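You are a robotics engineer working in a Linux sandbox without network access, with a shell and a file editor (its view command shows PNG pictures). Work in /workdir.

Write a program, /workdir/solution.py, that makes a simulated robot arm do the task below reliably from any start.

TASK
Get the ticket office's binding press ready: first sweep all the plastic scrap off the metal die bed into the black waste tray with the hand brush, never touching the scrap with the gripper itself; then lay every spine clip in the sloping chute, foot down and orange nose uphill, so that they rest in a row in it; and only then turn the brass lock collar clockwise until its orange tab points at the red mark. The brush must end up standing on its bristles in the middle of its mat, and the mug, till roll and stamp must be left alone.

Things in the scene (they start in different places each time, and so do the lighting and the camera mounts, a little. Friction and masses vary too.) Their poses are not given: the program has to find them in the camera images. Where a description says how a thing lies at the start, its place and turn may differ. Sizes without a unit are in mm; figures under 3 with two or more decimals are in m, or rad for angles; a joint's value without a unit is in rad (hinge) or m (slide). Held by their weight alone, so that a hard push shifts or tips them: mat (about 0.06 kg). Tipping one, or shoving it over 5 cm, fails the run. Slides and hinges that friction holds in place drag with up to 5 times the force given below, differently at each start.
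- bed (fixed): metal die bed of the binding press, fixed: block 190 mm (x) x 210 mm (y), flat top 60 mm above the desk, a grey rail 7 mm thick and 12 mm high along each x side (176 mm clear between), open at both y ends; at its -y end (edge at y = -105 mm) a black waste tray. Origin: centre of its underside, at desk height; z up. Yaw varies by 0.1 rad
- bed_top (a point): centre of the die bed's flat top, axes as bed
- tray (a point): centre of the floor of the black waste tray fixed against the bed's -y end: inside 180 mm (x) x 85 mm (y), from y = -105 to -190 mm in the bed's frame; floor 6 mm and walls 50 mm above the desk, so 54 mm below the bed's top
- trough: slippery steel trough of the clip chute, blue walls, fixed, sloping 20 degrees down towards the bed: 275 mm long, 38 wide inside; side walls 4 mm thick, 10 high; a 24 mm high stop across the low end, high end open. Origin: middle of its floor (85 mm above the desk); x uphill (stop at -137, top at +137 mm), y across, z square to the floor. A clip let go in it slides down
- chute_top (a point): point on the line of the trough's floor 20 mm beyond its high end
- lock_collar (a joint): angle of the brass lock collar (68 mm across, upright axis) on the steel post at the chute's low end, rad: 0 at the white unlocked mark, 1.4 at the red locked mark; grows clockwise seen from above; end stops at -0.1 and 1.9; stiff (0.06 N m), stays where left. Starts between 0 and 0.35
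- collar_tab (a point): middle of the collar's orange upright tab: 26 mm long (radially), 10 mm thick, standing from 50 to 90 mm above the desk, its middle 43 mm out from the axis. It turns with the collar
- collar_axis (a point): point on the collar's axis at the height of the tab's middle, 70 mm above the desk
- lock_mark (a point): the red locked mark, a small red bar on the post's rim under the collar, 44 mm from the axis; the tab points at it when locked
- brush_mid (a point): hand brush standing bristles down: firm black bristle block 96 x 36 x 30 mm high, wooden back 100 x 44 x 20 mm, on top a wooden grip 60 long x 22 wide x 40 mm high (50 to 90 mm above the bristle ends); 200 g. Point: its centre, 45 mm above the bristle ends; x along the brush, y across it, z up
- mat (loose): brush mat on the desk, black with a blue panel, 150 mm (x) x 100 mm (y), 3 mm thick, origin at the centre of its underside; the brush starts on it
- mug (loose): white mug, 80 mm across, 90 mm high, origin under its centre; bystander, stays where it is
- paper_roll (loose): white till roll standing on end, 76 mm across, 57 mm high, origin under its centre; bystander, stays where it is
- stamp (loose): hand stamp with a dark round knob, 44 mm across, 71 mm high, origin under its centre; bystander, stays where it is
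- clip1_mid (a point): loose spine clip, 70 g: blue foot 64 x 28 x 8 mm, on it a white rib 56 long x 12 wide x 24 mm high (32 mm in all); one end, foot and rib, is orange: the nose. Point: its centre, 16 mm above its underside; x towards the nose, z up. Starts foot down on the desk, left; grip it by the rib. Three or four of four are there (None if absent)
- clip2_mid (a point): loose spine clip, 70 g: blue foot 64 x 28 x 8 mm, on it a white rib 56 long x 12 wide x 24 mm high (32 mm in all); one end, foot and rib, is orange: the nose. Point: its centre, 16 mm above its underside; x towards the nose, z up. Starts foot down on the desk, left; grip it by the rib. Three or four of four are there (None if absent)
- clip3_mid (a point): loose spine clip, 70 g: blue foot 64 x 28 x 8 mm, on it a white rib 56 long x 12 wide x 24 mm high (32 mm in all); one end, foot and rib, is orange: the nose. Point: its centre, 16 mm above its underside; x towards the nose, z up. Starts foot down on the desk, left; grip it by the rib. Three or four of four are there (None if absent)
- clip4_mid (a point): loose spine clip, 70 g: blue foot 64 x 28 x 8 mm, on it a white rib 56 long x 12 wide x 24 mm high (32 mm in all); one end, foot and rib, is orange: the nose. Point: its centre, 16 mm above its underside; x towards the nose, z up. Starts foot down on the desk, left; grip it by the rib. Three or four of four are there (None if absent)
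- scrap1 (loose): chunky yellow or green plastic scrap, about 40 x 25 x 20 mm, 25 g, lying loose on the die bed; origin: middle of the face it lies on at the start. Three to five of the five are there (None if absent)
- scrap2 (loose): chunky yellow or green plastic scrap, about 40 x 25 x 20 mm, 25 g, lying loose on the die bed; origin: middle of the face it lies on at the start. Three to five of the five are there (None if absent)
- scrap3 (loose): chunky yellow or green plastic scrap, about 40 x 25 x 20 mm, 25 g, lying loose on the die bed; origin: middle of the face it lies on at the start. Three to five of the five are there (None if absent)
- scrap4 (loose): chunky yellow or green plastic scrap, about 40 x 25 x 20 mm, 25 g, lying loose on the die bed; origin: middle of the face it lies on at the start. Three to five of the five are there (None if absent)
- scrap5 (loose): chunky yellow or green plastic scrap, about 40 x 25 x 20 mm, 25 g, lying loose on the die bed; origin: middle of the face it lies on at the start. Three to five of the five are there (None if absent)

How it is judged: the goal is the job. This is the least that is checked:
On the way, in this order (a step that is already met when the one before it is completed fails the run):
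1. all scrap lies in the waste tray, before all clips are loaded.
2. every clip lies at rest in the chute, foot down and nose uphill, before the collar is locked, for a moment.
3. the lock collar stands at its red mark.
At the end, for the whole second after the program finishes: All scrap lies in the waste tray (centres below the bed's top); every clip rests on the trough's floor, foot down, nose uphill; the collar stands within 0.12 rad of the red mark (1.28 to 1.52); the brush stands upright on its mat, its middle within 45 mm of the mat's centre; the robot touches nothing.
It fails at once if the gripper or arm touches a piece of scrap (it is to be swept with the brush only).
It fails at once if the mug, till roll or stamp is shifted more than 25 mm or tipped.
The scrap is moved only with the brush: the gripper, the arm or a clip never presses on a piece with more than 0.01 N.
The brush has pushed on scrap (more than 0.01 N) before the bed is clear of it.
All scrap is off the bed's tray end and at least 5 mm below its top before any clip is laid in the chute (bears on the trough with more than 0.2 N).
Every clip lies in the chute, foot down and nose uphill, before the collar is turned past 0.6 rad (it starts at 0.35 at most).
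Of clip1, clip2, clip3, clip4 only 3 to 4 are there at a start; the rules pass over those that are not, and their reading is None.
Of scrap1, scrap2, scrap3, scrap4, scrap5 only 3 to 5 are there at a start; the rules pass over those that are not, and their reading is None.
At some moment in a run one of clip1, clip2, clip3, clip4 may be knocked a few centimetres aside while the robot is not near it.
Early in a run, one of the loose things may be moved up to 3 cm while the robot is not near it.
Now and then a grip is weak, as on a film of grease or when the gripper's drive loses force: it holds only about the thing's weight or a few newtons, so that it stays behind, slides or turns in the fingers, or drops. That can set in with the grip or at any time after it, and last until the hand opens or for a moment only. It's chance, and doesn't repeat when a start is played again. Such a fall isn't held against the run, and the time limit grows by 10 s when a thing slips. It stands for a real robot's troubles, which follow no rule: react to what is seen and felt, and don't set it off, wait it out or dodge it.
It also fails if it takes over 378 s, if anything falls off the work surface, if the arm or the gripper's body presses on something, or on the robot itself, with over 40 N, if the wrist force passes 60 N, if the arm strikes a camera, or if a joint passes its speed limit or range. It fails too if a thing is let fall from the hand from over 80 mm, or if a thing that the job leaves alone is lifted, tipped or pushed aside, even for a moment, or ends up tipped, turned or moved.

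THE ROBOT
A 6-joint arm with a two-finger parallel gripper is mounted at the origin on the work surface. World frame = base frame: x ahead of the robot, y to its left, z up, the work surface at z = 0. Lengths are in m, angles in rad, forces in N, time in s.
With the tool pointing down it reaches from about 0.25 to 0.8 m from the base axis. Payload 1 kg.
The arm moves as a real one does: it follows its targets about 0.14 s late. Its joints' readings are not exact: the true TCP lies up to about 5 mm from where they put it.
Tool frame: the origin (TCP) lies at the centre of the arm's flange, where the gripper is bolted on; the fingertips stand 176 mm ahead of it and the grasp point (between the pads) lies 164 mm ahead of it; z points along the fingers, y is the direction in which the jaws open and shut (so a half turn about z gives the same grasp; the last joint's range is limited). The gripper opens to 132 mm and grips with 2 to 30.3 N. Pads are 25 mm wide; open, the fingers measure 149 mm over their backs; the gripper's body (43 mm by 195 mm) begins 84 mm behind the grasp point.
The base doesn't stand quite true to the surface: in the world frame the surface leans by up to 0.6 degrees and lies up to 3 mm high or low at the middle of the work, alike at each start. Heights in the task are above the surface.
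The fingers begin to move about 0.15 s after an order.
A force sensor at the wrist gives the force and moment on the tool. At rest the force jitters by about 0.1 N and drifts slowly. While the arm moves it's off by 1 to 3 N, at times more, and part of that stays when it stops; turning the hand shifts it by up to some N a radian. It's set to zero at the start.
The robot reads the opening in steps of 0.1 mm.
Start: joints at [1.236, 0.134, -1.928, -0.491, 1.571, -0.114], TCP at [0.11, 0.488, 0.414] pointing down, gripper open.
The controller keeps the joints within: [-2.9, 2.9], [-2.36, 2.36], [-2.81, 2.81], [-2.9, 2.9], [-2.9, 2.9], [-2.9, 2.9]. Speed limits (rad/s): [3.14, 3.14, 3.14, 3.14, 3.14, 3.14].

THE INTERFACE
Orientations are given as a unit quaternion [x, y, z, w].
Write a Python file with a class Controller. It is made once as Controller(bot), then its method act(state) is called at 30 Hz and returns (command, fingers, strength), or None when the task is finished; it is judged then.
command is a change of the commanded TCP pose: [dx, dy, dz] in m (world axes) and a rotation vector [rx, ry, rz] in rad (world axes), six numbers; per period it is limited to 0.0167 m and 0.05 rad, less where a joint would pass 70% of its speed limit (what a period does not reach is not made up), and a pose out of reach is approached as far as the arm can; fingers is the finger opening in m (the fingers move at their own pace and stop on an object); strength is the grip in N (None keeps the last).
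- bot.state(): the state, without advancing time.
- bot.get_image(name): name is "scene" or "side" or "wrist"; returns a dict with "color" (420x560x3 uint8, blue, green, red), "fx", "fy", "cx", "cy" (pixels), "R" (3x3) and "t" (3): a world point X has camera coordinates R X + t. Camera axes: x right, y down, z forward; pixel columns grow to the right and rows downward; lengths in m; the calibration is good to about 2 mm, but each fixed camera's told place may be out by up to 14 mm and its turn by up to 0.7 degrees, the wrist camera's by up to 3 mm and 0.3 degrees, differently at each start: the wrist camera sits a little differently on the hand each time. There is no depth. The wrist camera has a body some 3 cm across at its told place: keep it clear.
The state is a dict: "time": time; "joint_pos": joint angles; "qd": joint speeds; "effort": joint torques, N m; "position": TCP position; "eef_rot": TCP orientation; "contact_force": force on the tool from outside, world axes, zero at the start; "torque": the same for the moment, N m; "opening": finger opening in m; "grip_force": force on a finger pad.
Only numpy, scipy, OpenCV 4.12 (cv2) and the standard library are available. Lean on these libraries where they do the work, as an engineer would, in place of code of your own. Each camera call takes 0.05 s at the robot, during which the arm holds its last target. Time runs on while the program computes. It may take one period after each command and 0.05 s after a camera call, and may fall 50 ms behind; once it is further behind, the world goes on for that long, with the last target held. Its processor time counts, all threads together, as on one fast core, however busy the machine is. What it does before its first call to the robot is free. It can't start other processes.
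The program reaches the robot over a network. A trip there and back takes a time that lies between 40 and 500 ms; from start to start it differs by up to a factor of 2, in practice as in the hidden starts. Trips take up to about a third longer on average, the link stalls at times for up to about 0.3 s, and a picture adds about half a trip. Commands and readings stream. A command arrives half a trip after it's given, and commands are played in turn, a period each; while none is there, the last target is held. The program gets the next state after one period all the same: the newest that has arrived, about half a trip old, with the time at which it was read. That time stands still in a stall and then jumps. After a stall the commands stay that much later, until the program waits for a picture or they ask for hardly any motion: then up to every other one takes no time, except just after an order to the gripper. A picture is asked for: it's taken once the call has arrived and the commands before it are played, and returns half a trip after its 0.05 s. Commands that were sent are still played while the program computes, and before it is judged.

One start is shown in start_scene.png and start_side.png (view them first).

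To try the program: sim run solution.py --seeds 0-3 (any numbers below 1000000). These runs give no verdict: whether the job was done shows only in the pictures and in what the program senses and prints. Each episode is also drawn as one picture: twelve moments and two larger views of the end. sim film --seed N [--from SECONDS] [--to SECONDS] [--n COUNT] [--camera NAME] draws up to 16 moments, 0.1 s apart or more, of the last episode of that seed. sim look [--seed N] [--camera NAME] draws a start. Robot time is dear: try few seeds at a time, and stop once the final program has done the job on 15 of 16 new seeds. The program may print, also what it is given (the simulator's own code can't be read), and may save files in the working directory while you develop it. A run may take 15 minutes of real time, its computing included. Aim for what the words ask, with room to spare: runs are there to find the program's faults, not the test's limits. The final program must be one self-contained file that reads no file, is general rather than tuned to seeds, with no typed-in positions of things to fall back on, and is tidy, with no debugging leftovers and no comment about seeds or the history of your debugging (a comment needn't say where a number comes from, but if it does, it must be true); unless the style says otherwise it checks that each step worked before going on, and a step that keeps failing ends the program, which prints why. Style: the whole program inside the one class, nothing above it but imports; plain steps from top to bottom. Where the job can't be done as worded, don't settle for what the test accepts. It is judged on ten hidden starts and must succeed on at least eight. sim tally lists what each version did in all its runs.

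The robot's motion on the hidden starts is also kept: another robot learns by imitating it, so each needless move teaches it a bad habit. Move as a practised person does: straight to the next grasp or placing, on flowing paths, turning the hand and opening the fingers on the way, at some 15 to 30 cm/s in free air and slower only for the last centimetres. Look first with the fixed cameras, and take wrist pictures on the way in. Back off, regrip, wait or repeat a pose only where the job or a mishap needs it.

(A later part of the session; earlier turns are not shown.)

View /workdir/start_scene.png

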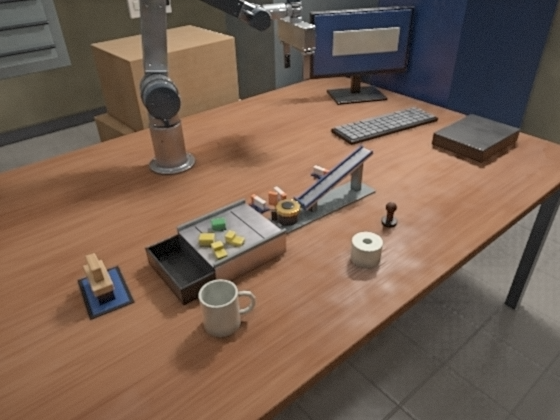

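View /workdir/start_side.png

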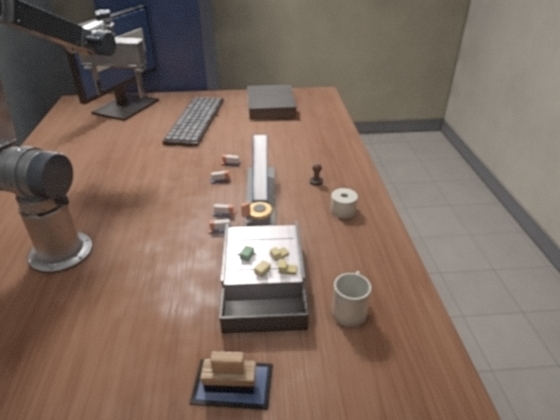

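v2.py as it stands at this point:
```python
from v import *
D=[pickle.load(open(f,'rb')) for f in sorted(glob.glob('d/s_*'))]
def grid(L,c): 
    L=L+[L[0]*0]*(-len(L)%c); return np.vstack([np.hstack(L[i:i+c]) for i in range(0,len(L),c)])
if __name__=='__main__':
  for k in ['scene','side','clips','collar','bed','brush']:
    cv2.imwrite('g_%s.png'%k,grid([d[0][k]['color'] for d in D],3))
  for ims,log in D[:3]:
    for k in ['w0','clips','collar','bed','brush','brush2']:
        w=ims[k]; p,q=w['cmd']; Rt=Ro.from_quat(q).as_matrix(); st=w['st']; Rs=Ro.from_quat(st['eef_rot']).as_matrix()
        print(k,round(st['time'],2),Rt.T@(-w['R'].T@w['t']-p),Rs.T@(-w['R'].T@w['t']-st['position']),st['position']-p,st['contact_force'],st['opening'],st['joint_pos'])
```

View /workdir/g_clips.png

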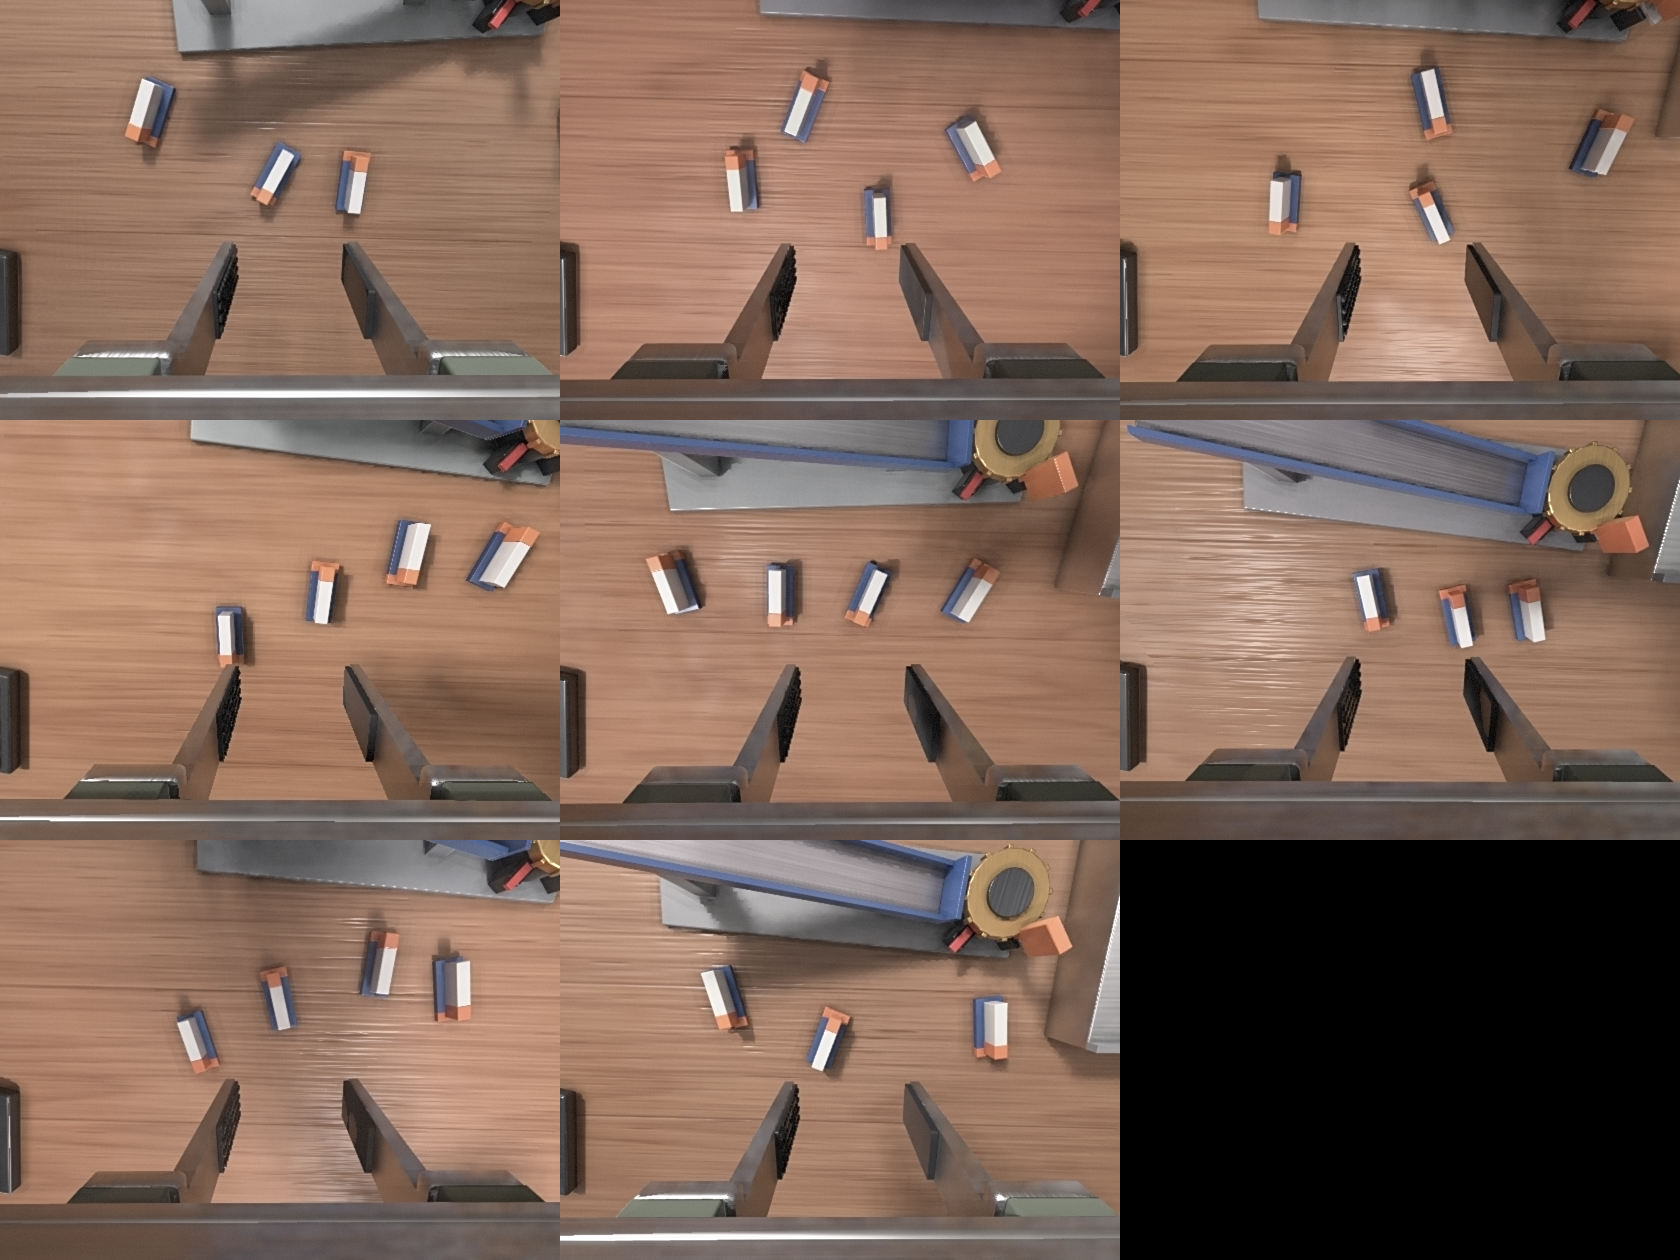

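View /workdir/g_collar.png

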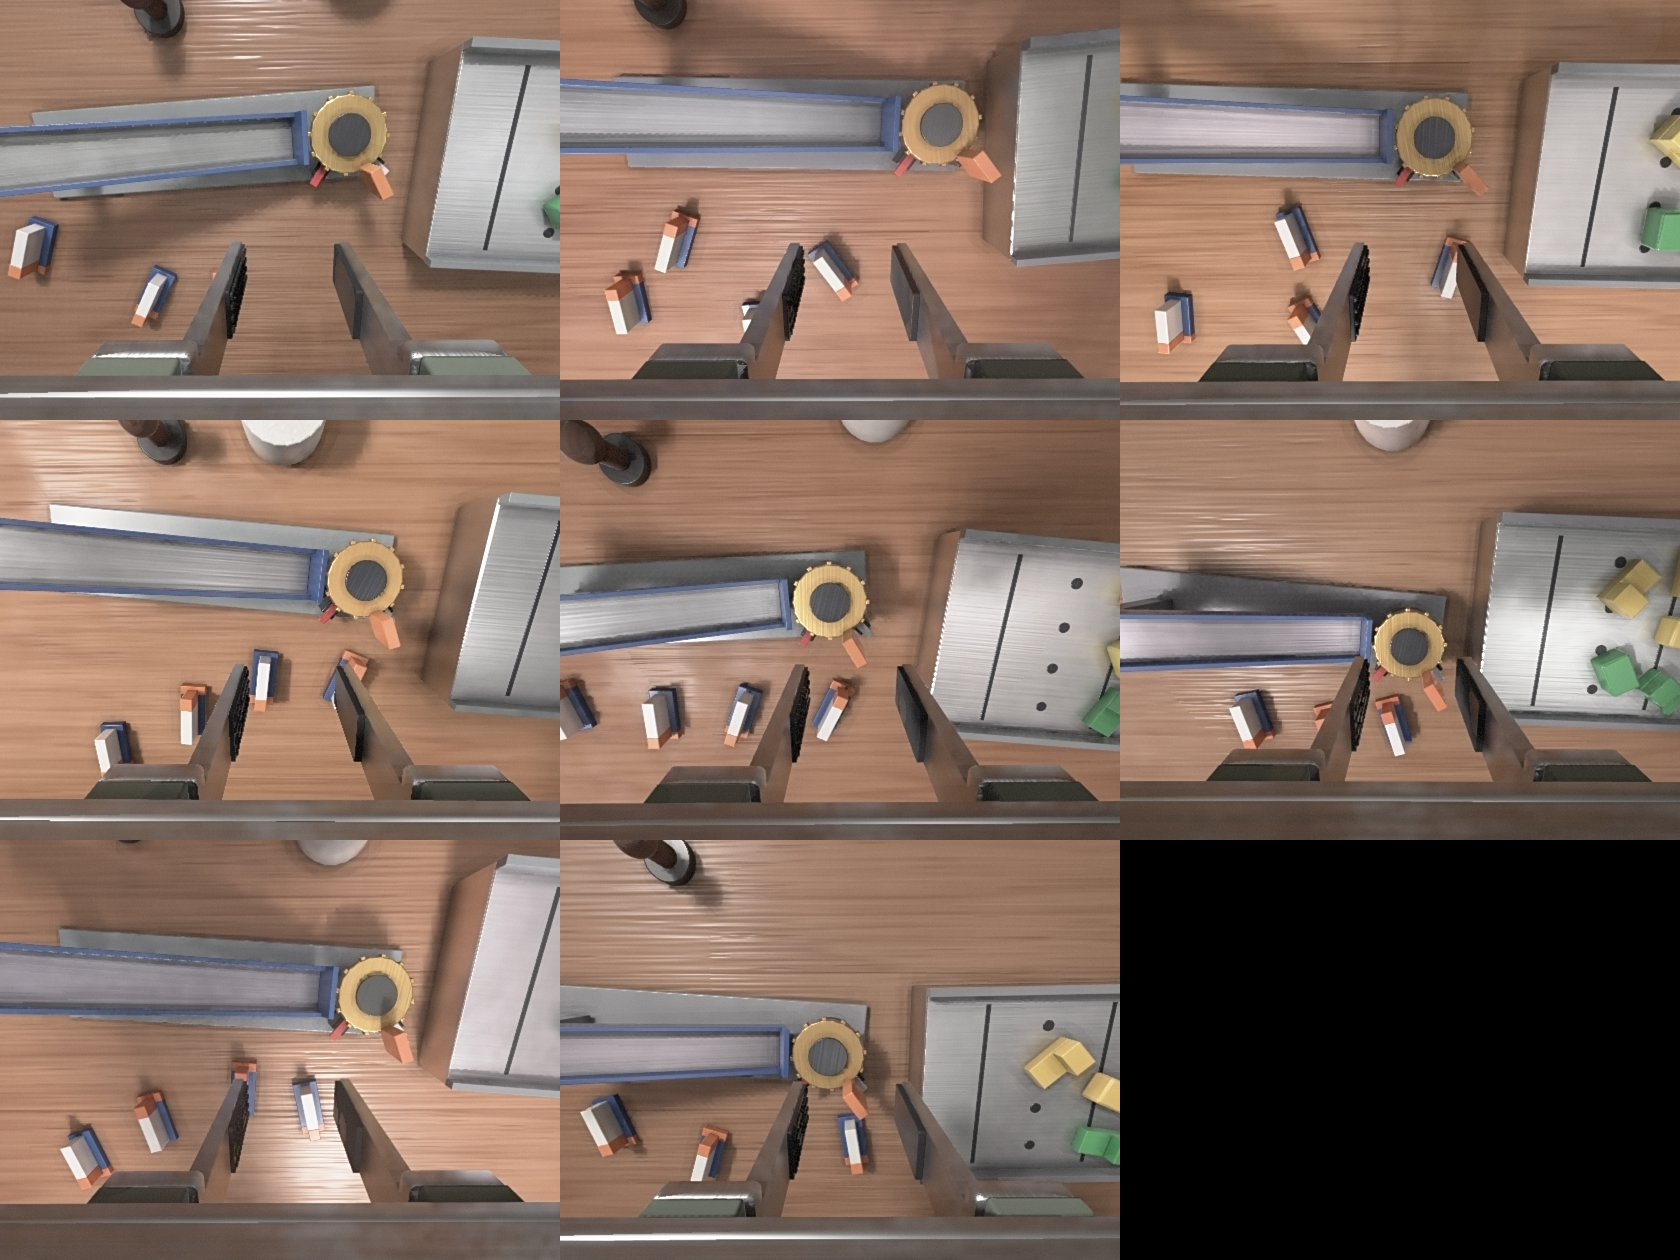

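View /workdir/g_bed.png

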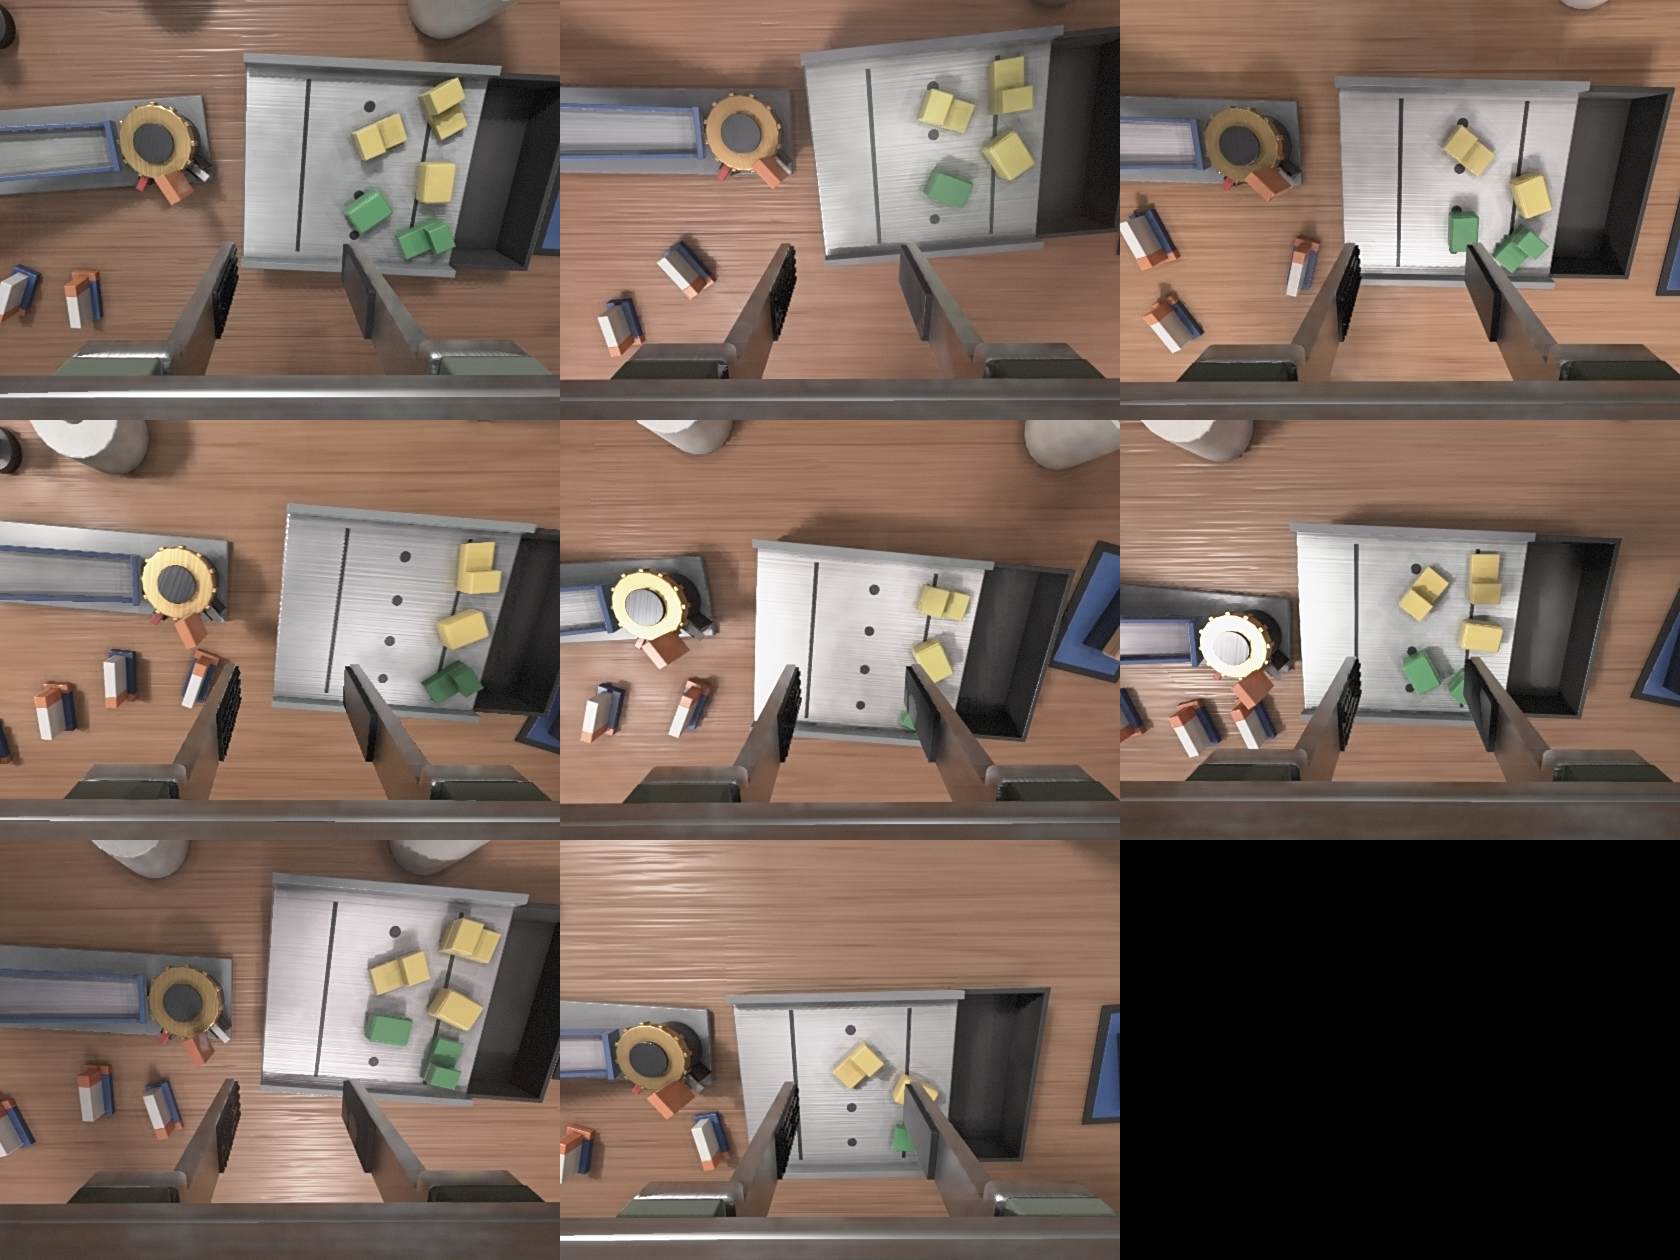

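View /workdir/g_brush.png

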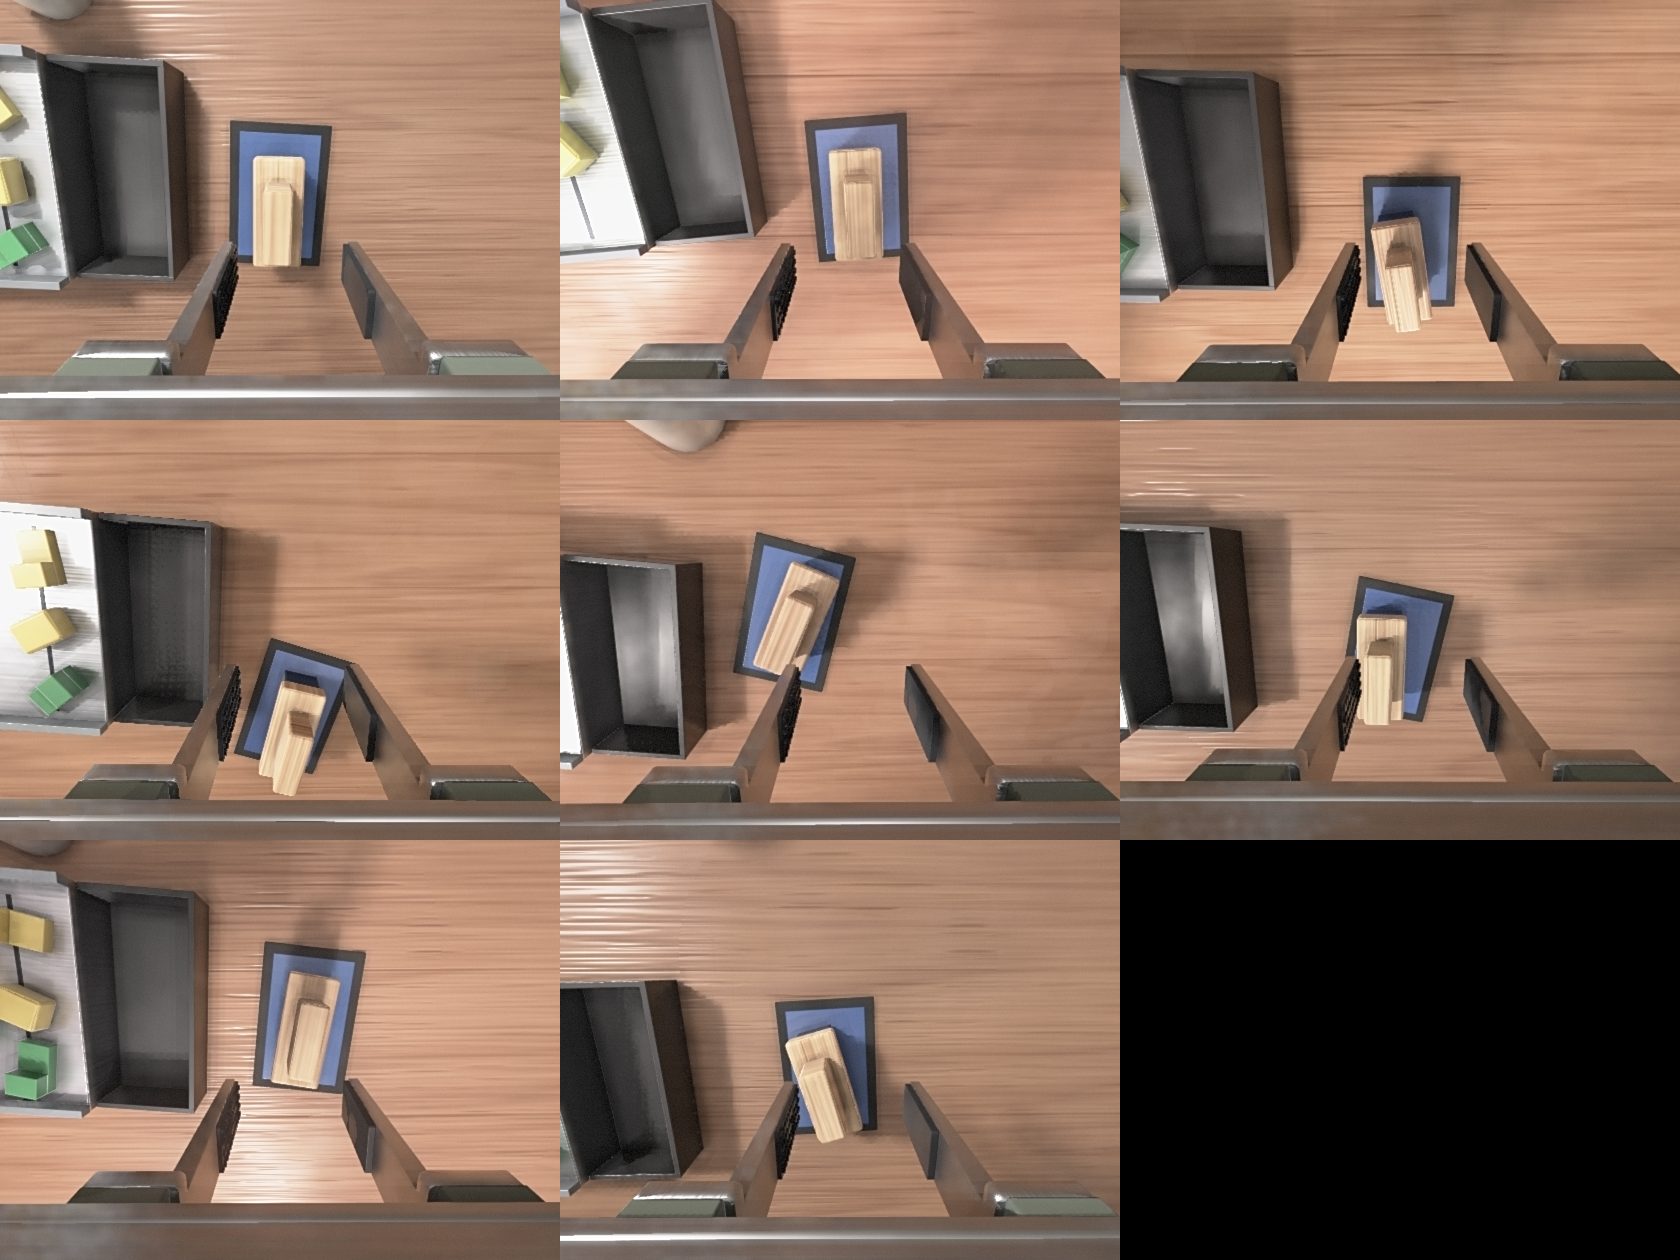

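```bash
cd /workdir; cat > v3.py <<'E'
from v2 import *
def crop(i,k,x,y,w=150,h=130,f=4): return cv2.resize(D[i][0][k]['color'][y:y+h,x:x+w],None,fx=f,fy=f,interpolation=cv2.INTER_CUBIC)
cv2.imwrite('z.png',grid([crop(0,'collar',270,80),crop(4,'collar',190,130),crop(2,'bed',60,90),crop(0,'clips',240,120),crop(2,'brush2',220,170,150,130),crop(0,'clips',205,230),crop(2,'brush',220,170,150,130),crop(1,'side',250,180,75,65,8),crop(1,'scene',260,185,75,65,8)],3))
E
python3 v3.py
```

View /workdir/z.png

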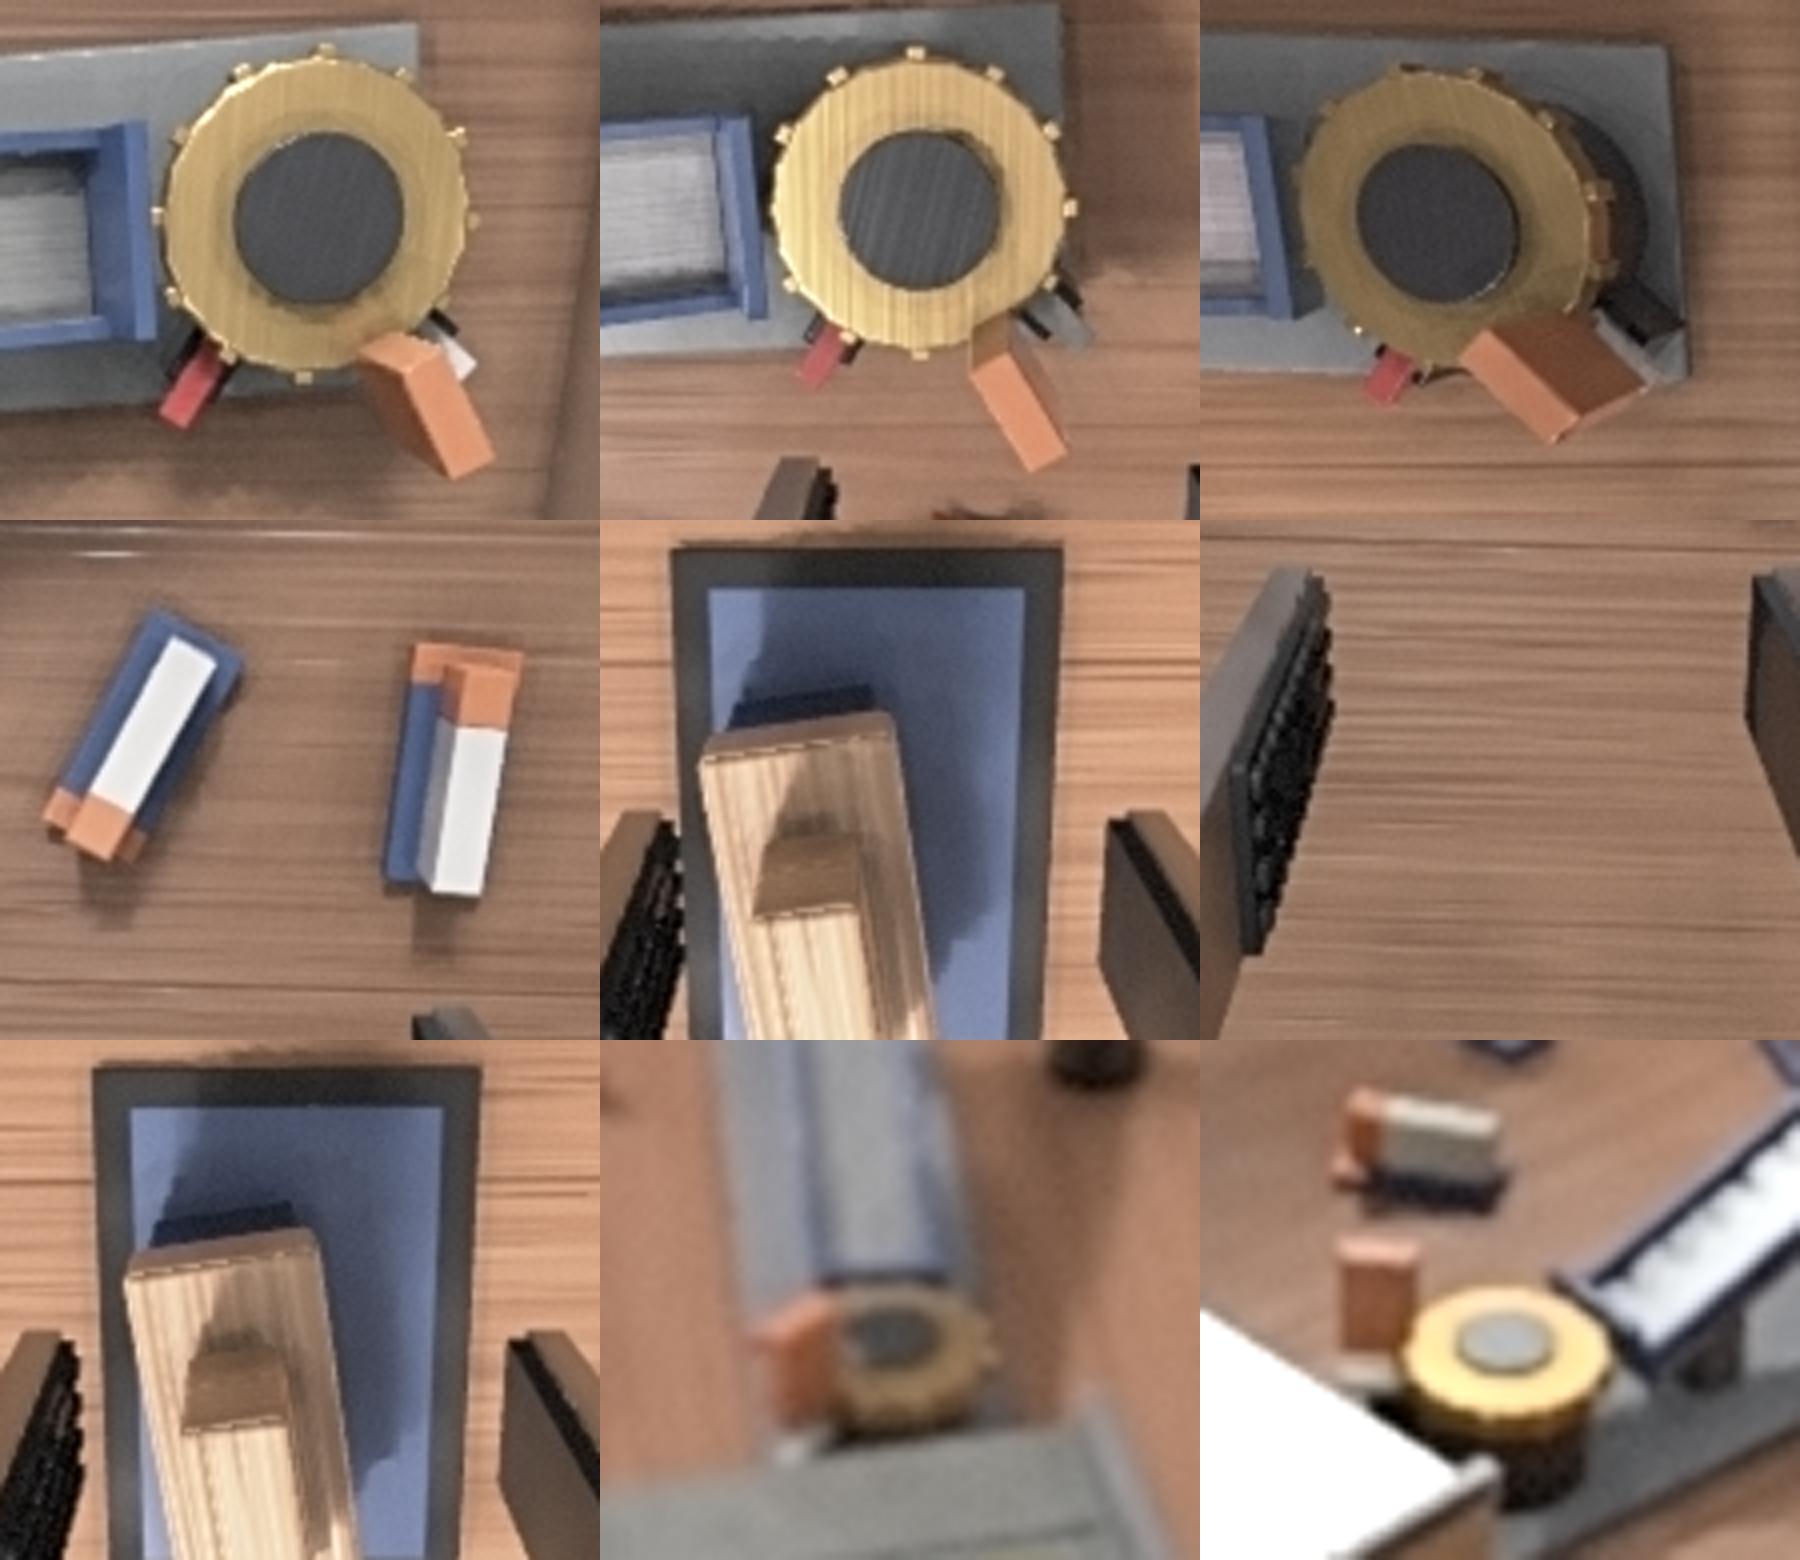

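```bash
cd /workdir; cat > v4.py <<'E'
from v2 import *
def bp(im,u,v,z):
    c=-im['R'].T@im['t']; d=im['R'].T@[(u-im['cx'])/im['fx'],(v-im['cy'])/im['fy'],1]; return c+d*(z-c[2])/d[2]
def tri(*obs):
    A=0;b=0
    for im,u,v in obs:
        c=-im['R'].T@im['t']; d=bp(im,u,v,0)-c; d/=np.linalg.norm(d); M=np.eye(3)-np.outer(d,d); A=A+M; b=b+M@c
    return np.linalg.solve(A,b)
def o(im,z,x0,y0,w,h):
    a=ortho(im,z,x0,x0+w,y0,y0+h,.0004)
    for i in range(0,a.shape[0],25): a[i,::25]=(0,0,255) if i%125 else (0,255,0)
    return a
I=D[7][0]
cv2.imwrite('z.png',np.vstack([np.hstack([o(I['bed'],.06,.4,-.3,.24,.35),o(I['brush2'],.003,.4,-.55,.24,.35)]),np.hstack([o(I['collar'],.06,.4,0,.24,.35),o(I['clips'],.06,.4,0,.24,.35)]),np.hstack([o(I['bed'],.06,.4,0,.24,.35),o(I['clips'],.032,.3,.05,.24,.35)])]))
print('cap',tri((I['collar'],268,215),(I['clips'],452,51),(I['bed'],89,217)))
I=D[0][0];print('red',tri((I['collar'],315,184),(I['bed'],140,189),(I['clips'],493,26)),tri((I['collar'],349.5,134),(I['bed'],153,142)))
for c in [0,2,6]:
  w=D[c][0]['clips']['color']; 
w=D[0][0]['clips']['color']
for n,(u,v) in dict(desk=(300,100),white=(356,195),or1=(358,164),blue=(343,185),side=(347,195),plate=(300,20)).items(): print(n,w[v,u])
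E
python3 v4.py
```

View /workdir/z.png

```text
Traceback (most recent call last):
  File "/workdir/v4.py", line 14, in <module>
    cv2.imwrite('z.png',np.vstack([np.hstack([o(I['bed'],.06,.4,-.3,.24,.35),o(I['brush2'],.003,.4,-.55,.24,.35)]),np.hstack([o(I['collar'],.06,.4,0,.24,.35),o(I['clips'],.06,.4,0,.24,.35)]),np.hstack([o(I['bed'],.06,.4,0,.24,.35),o(I['clips'],.032,.3,.05,.24,.35)])]))
                                                                                                                                                                                               ~~~~~~~~~^^^^^^^^^^^^^^^^^^^^^^^^^^^^^^^^^^^^^^^^^^^^^^^^^^^^^^^^^^^^^^^^^^
ValueError: all the input array dimensions except for the concatenation axis must match exactly, but along dimension 0, the array at index 0 has size 600 and the array at index 1 has size 601
```

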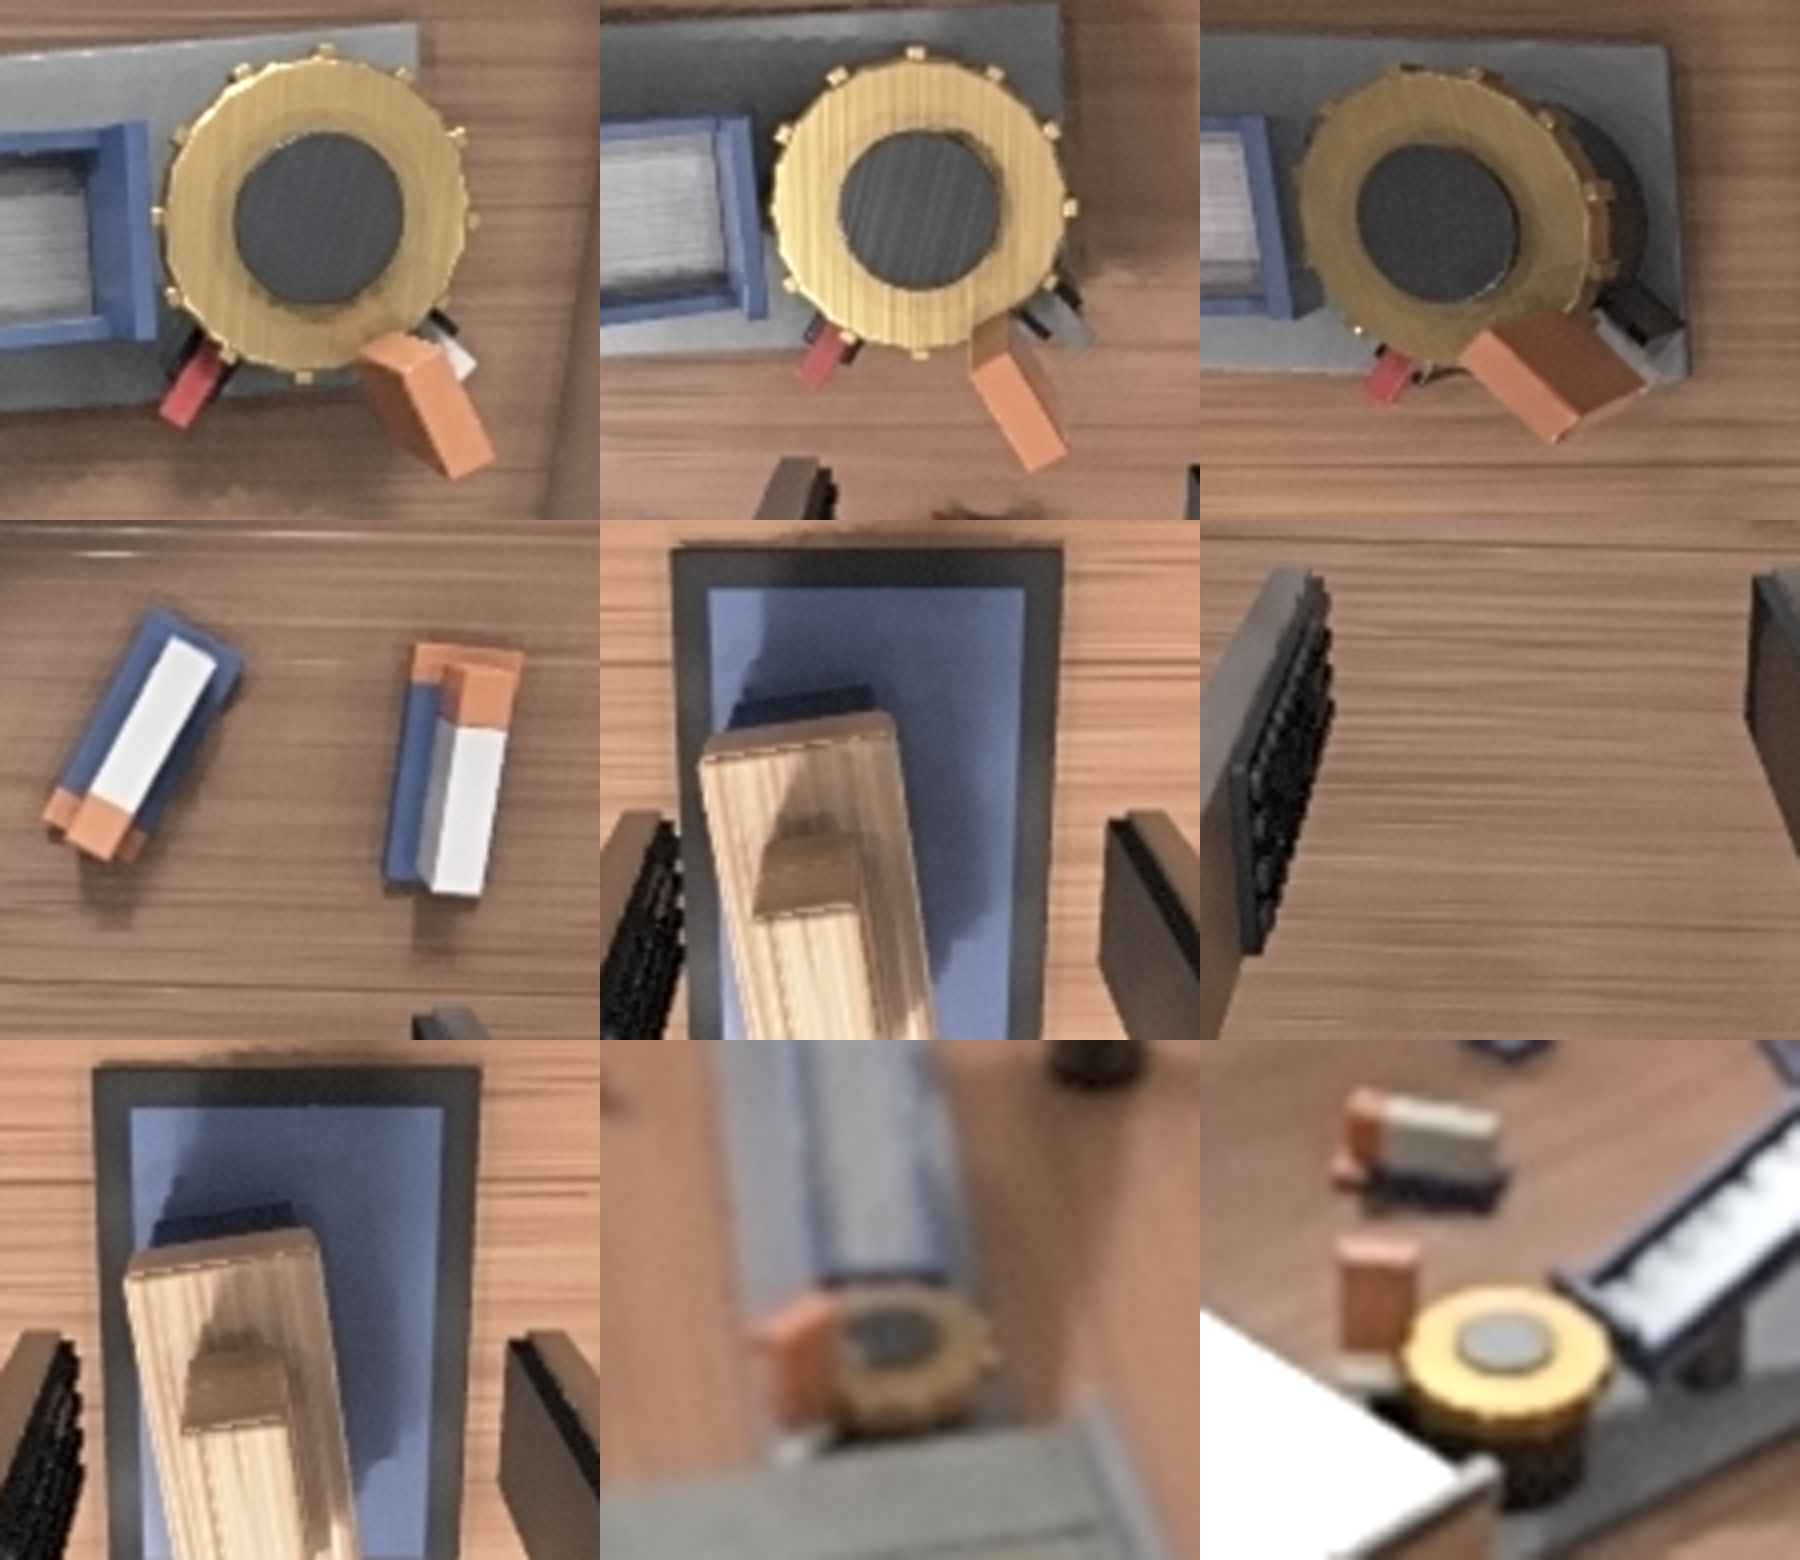

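```bash
cd /workdir; sed -i 's/y0+h,.0004)/y0+h,.0004)[:599,:874].copy()/' v4.py; sed -i 's/^I=D\[7\]\[0\]/I=D[7][0]/' v4.py; python3 v4.py
```

View /workdir/z.png

```text
cap [0.53   0.1273 0.059 ]
red [0.5543 0.0839 0.038 ] [0.6014 0.0566 0.0585]
desk [66 77 97]
white [228 229 232]
or1 [112 146 216]
blue [130  95  81]
side [142 132 134]
plate [169 168 167]
```

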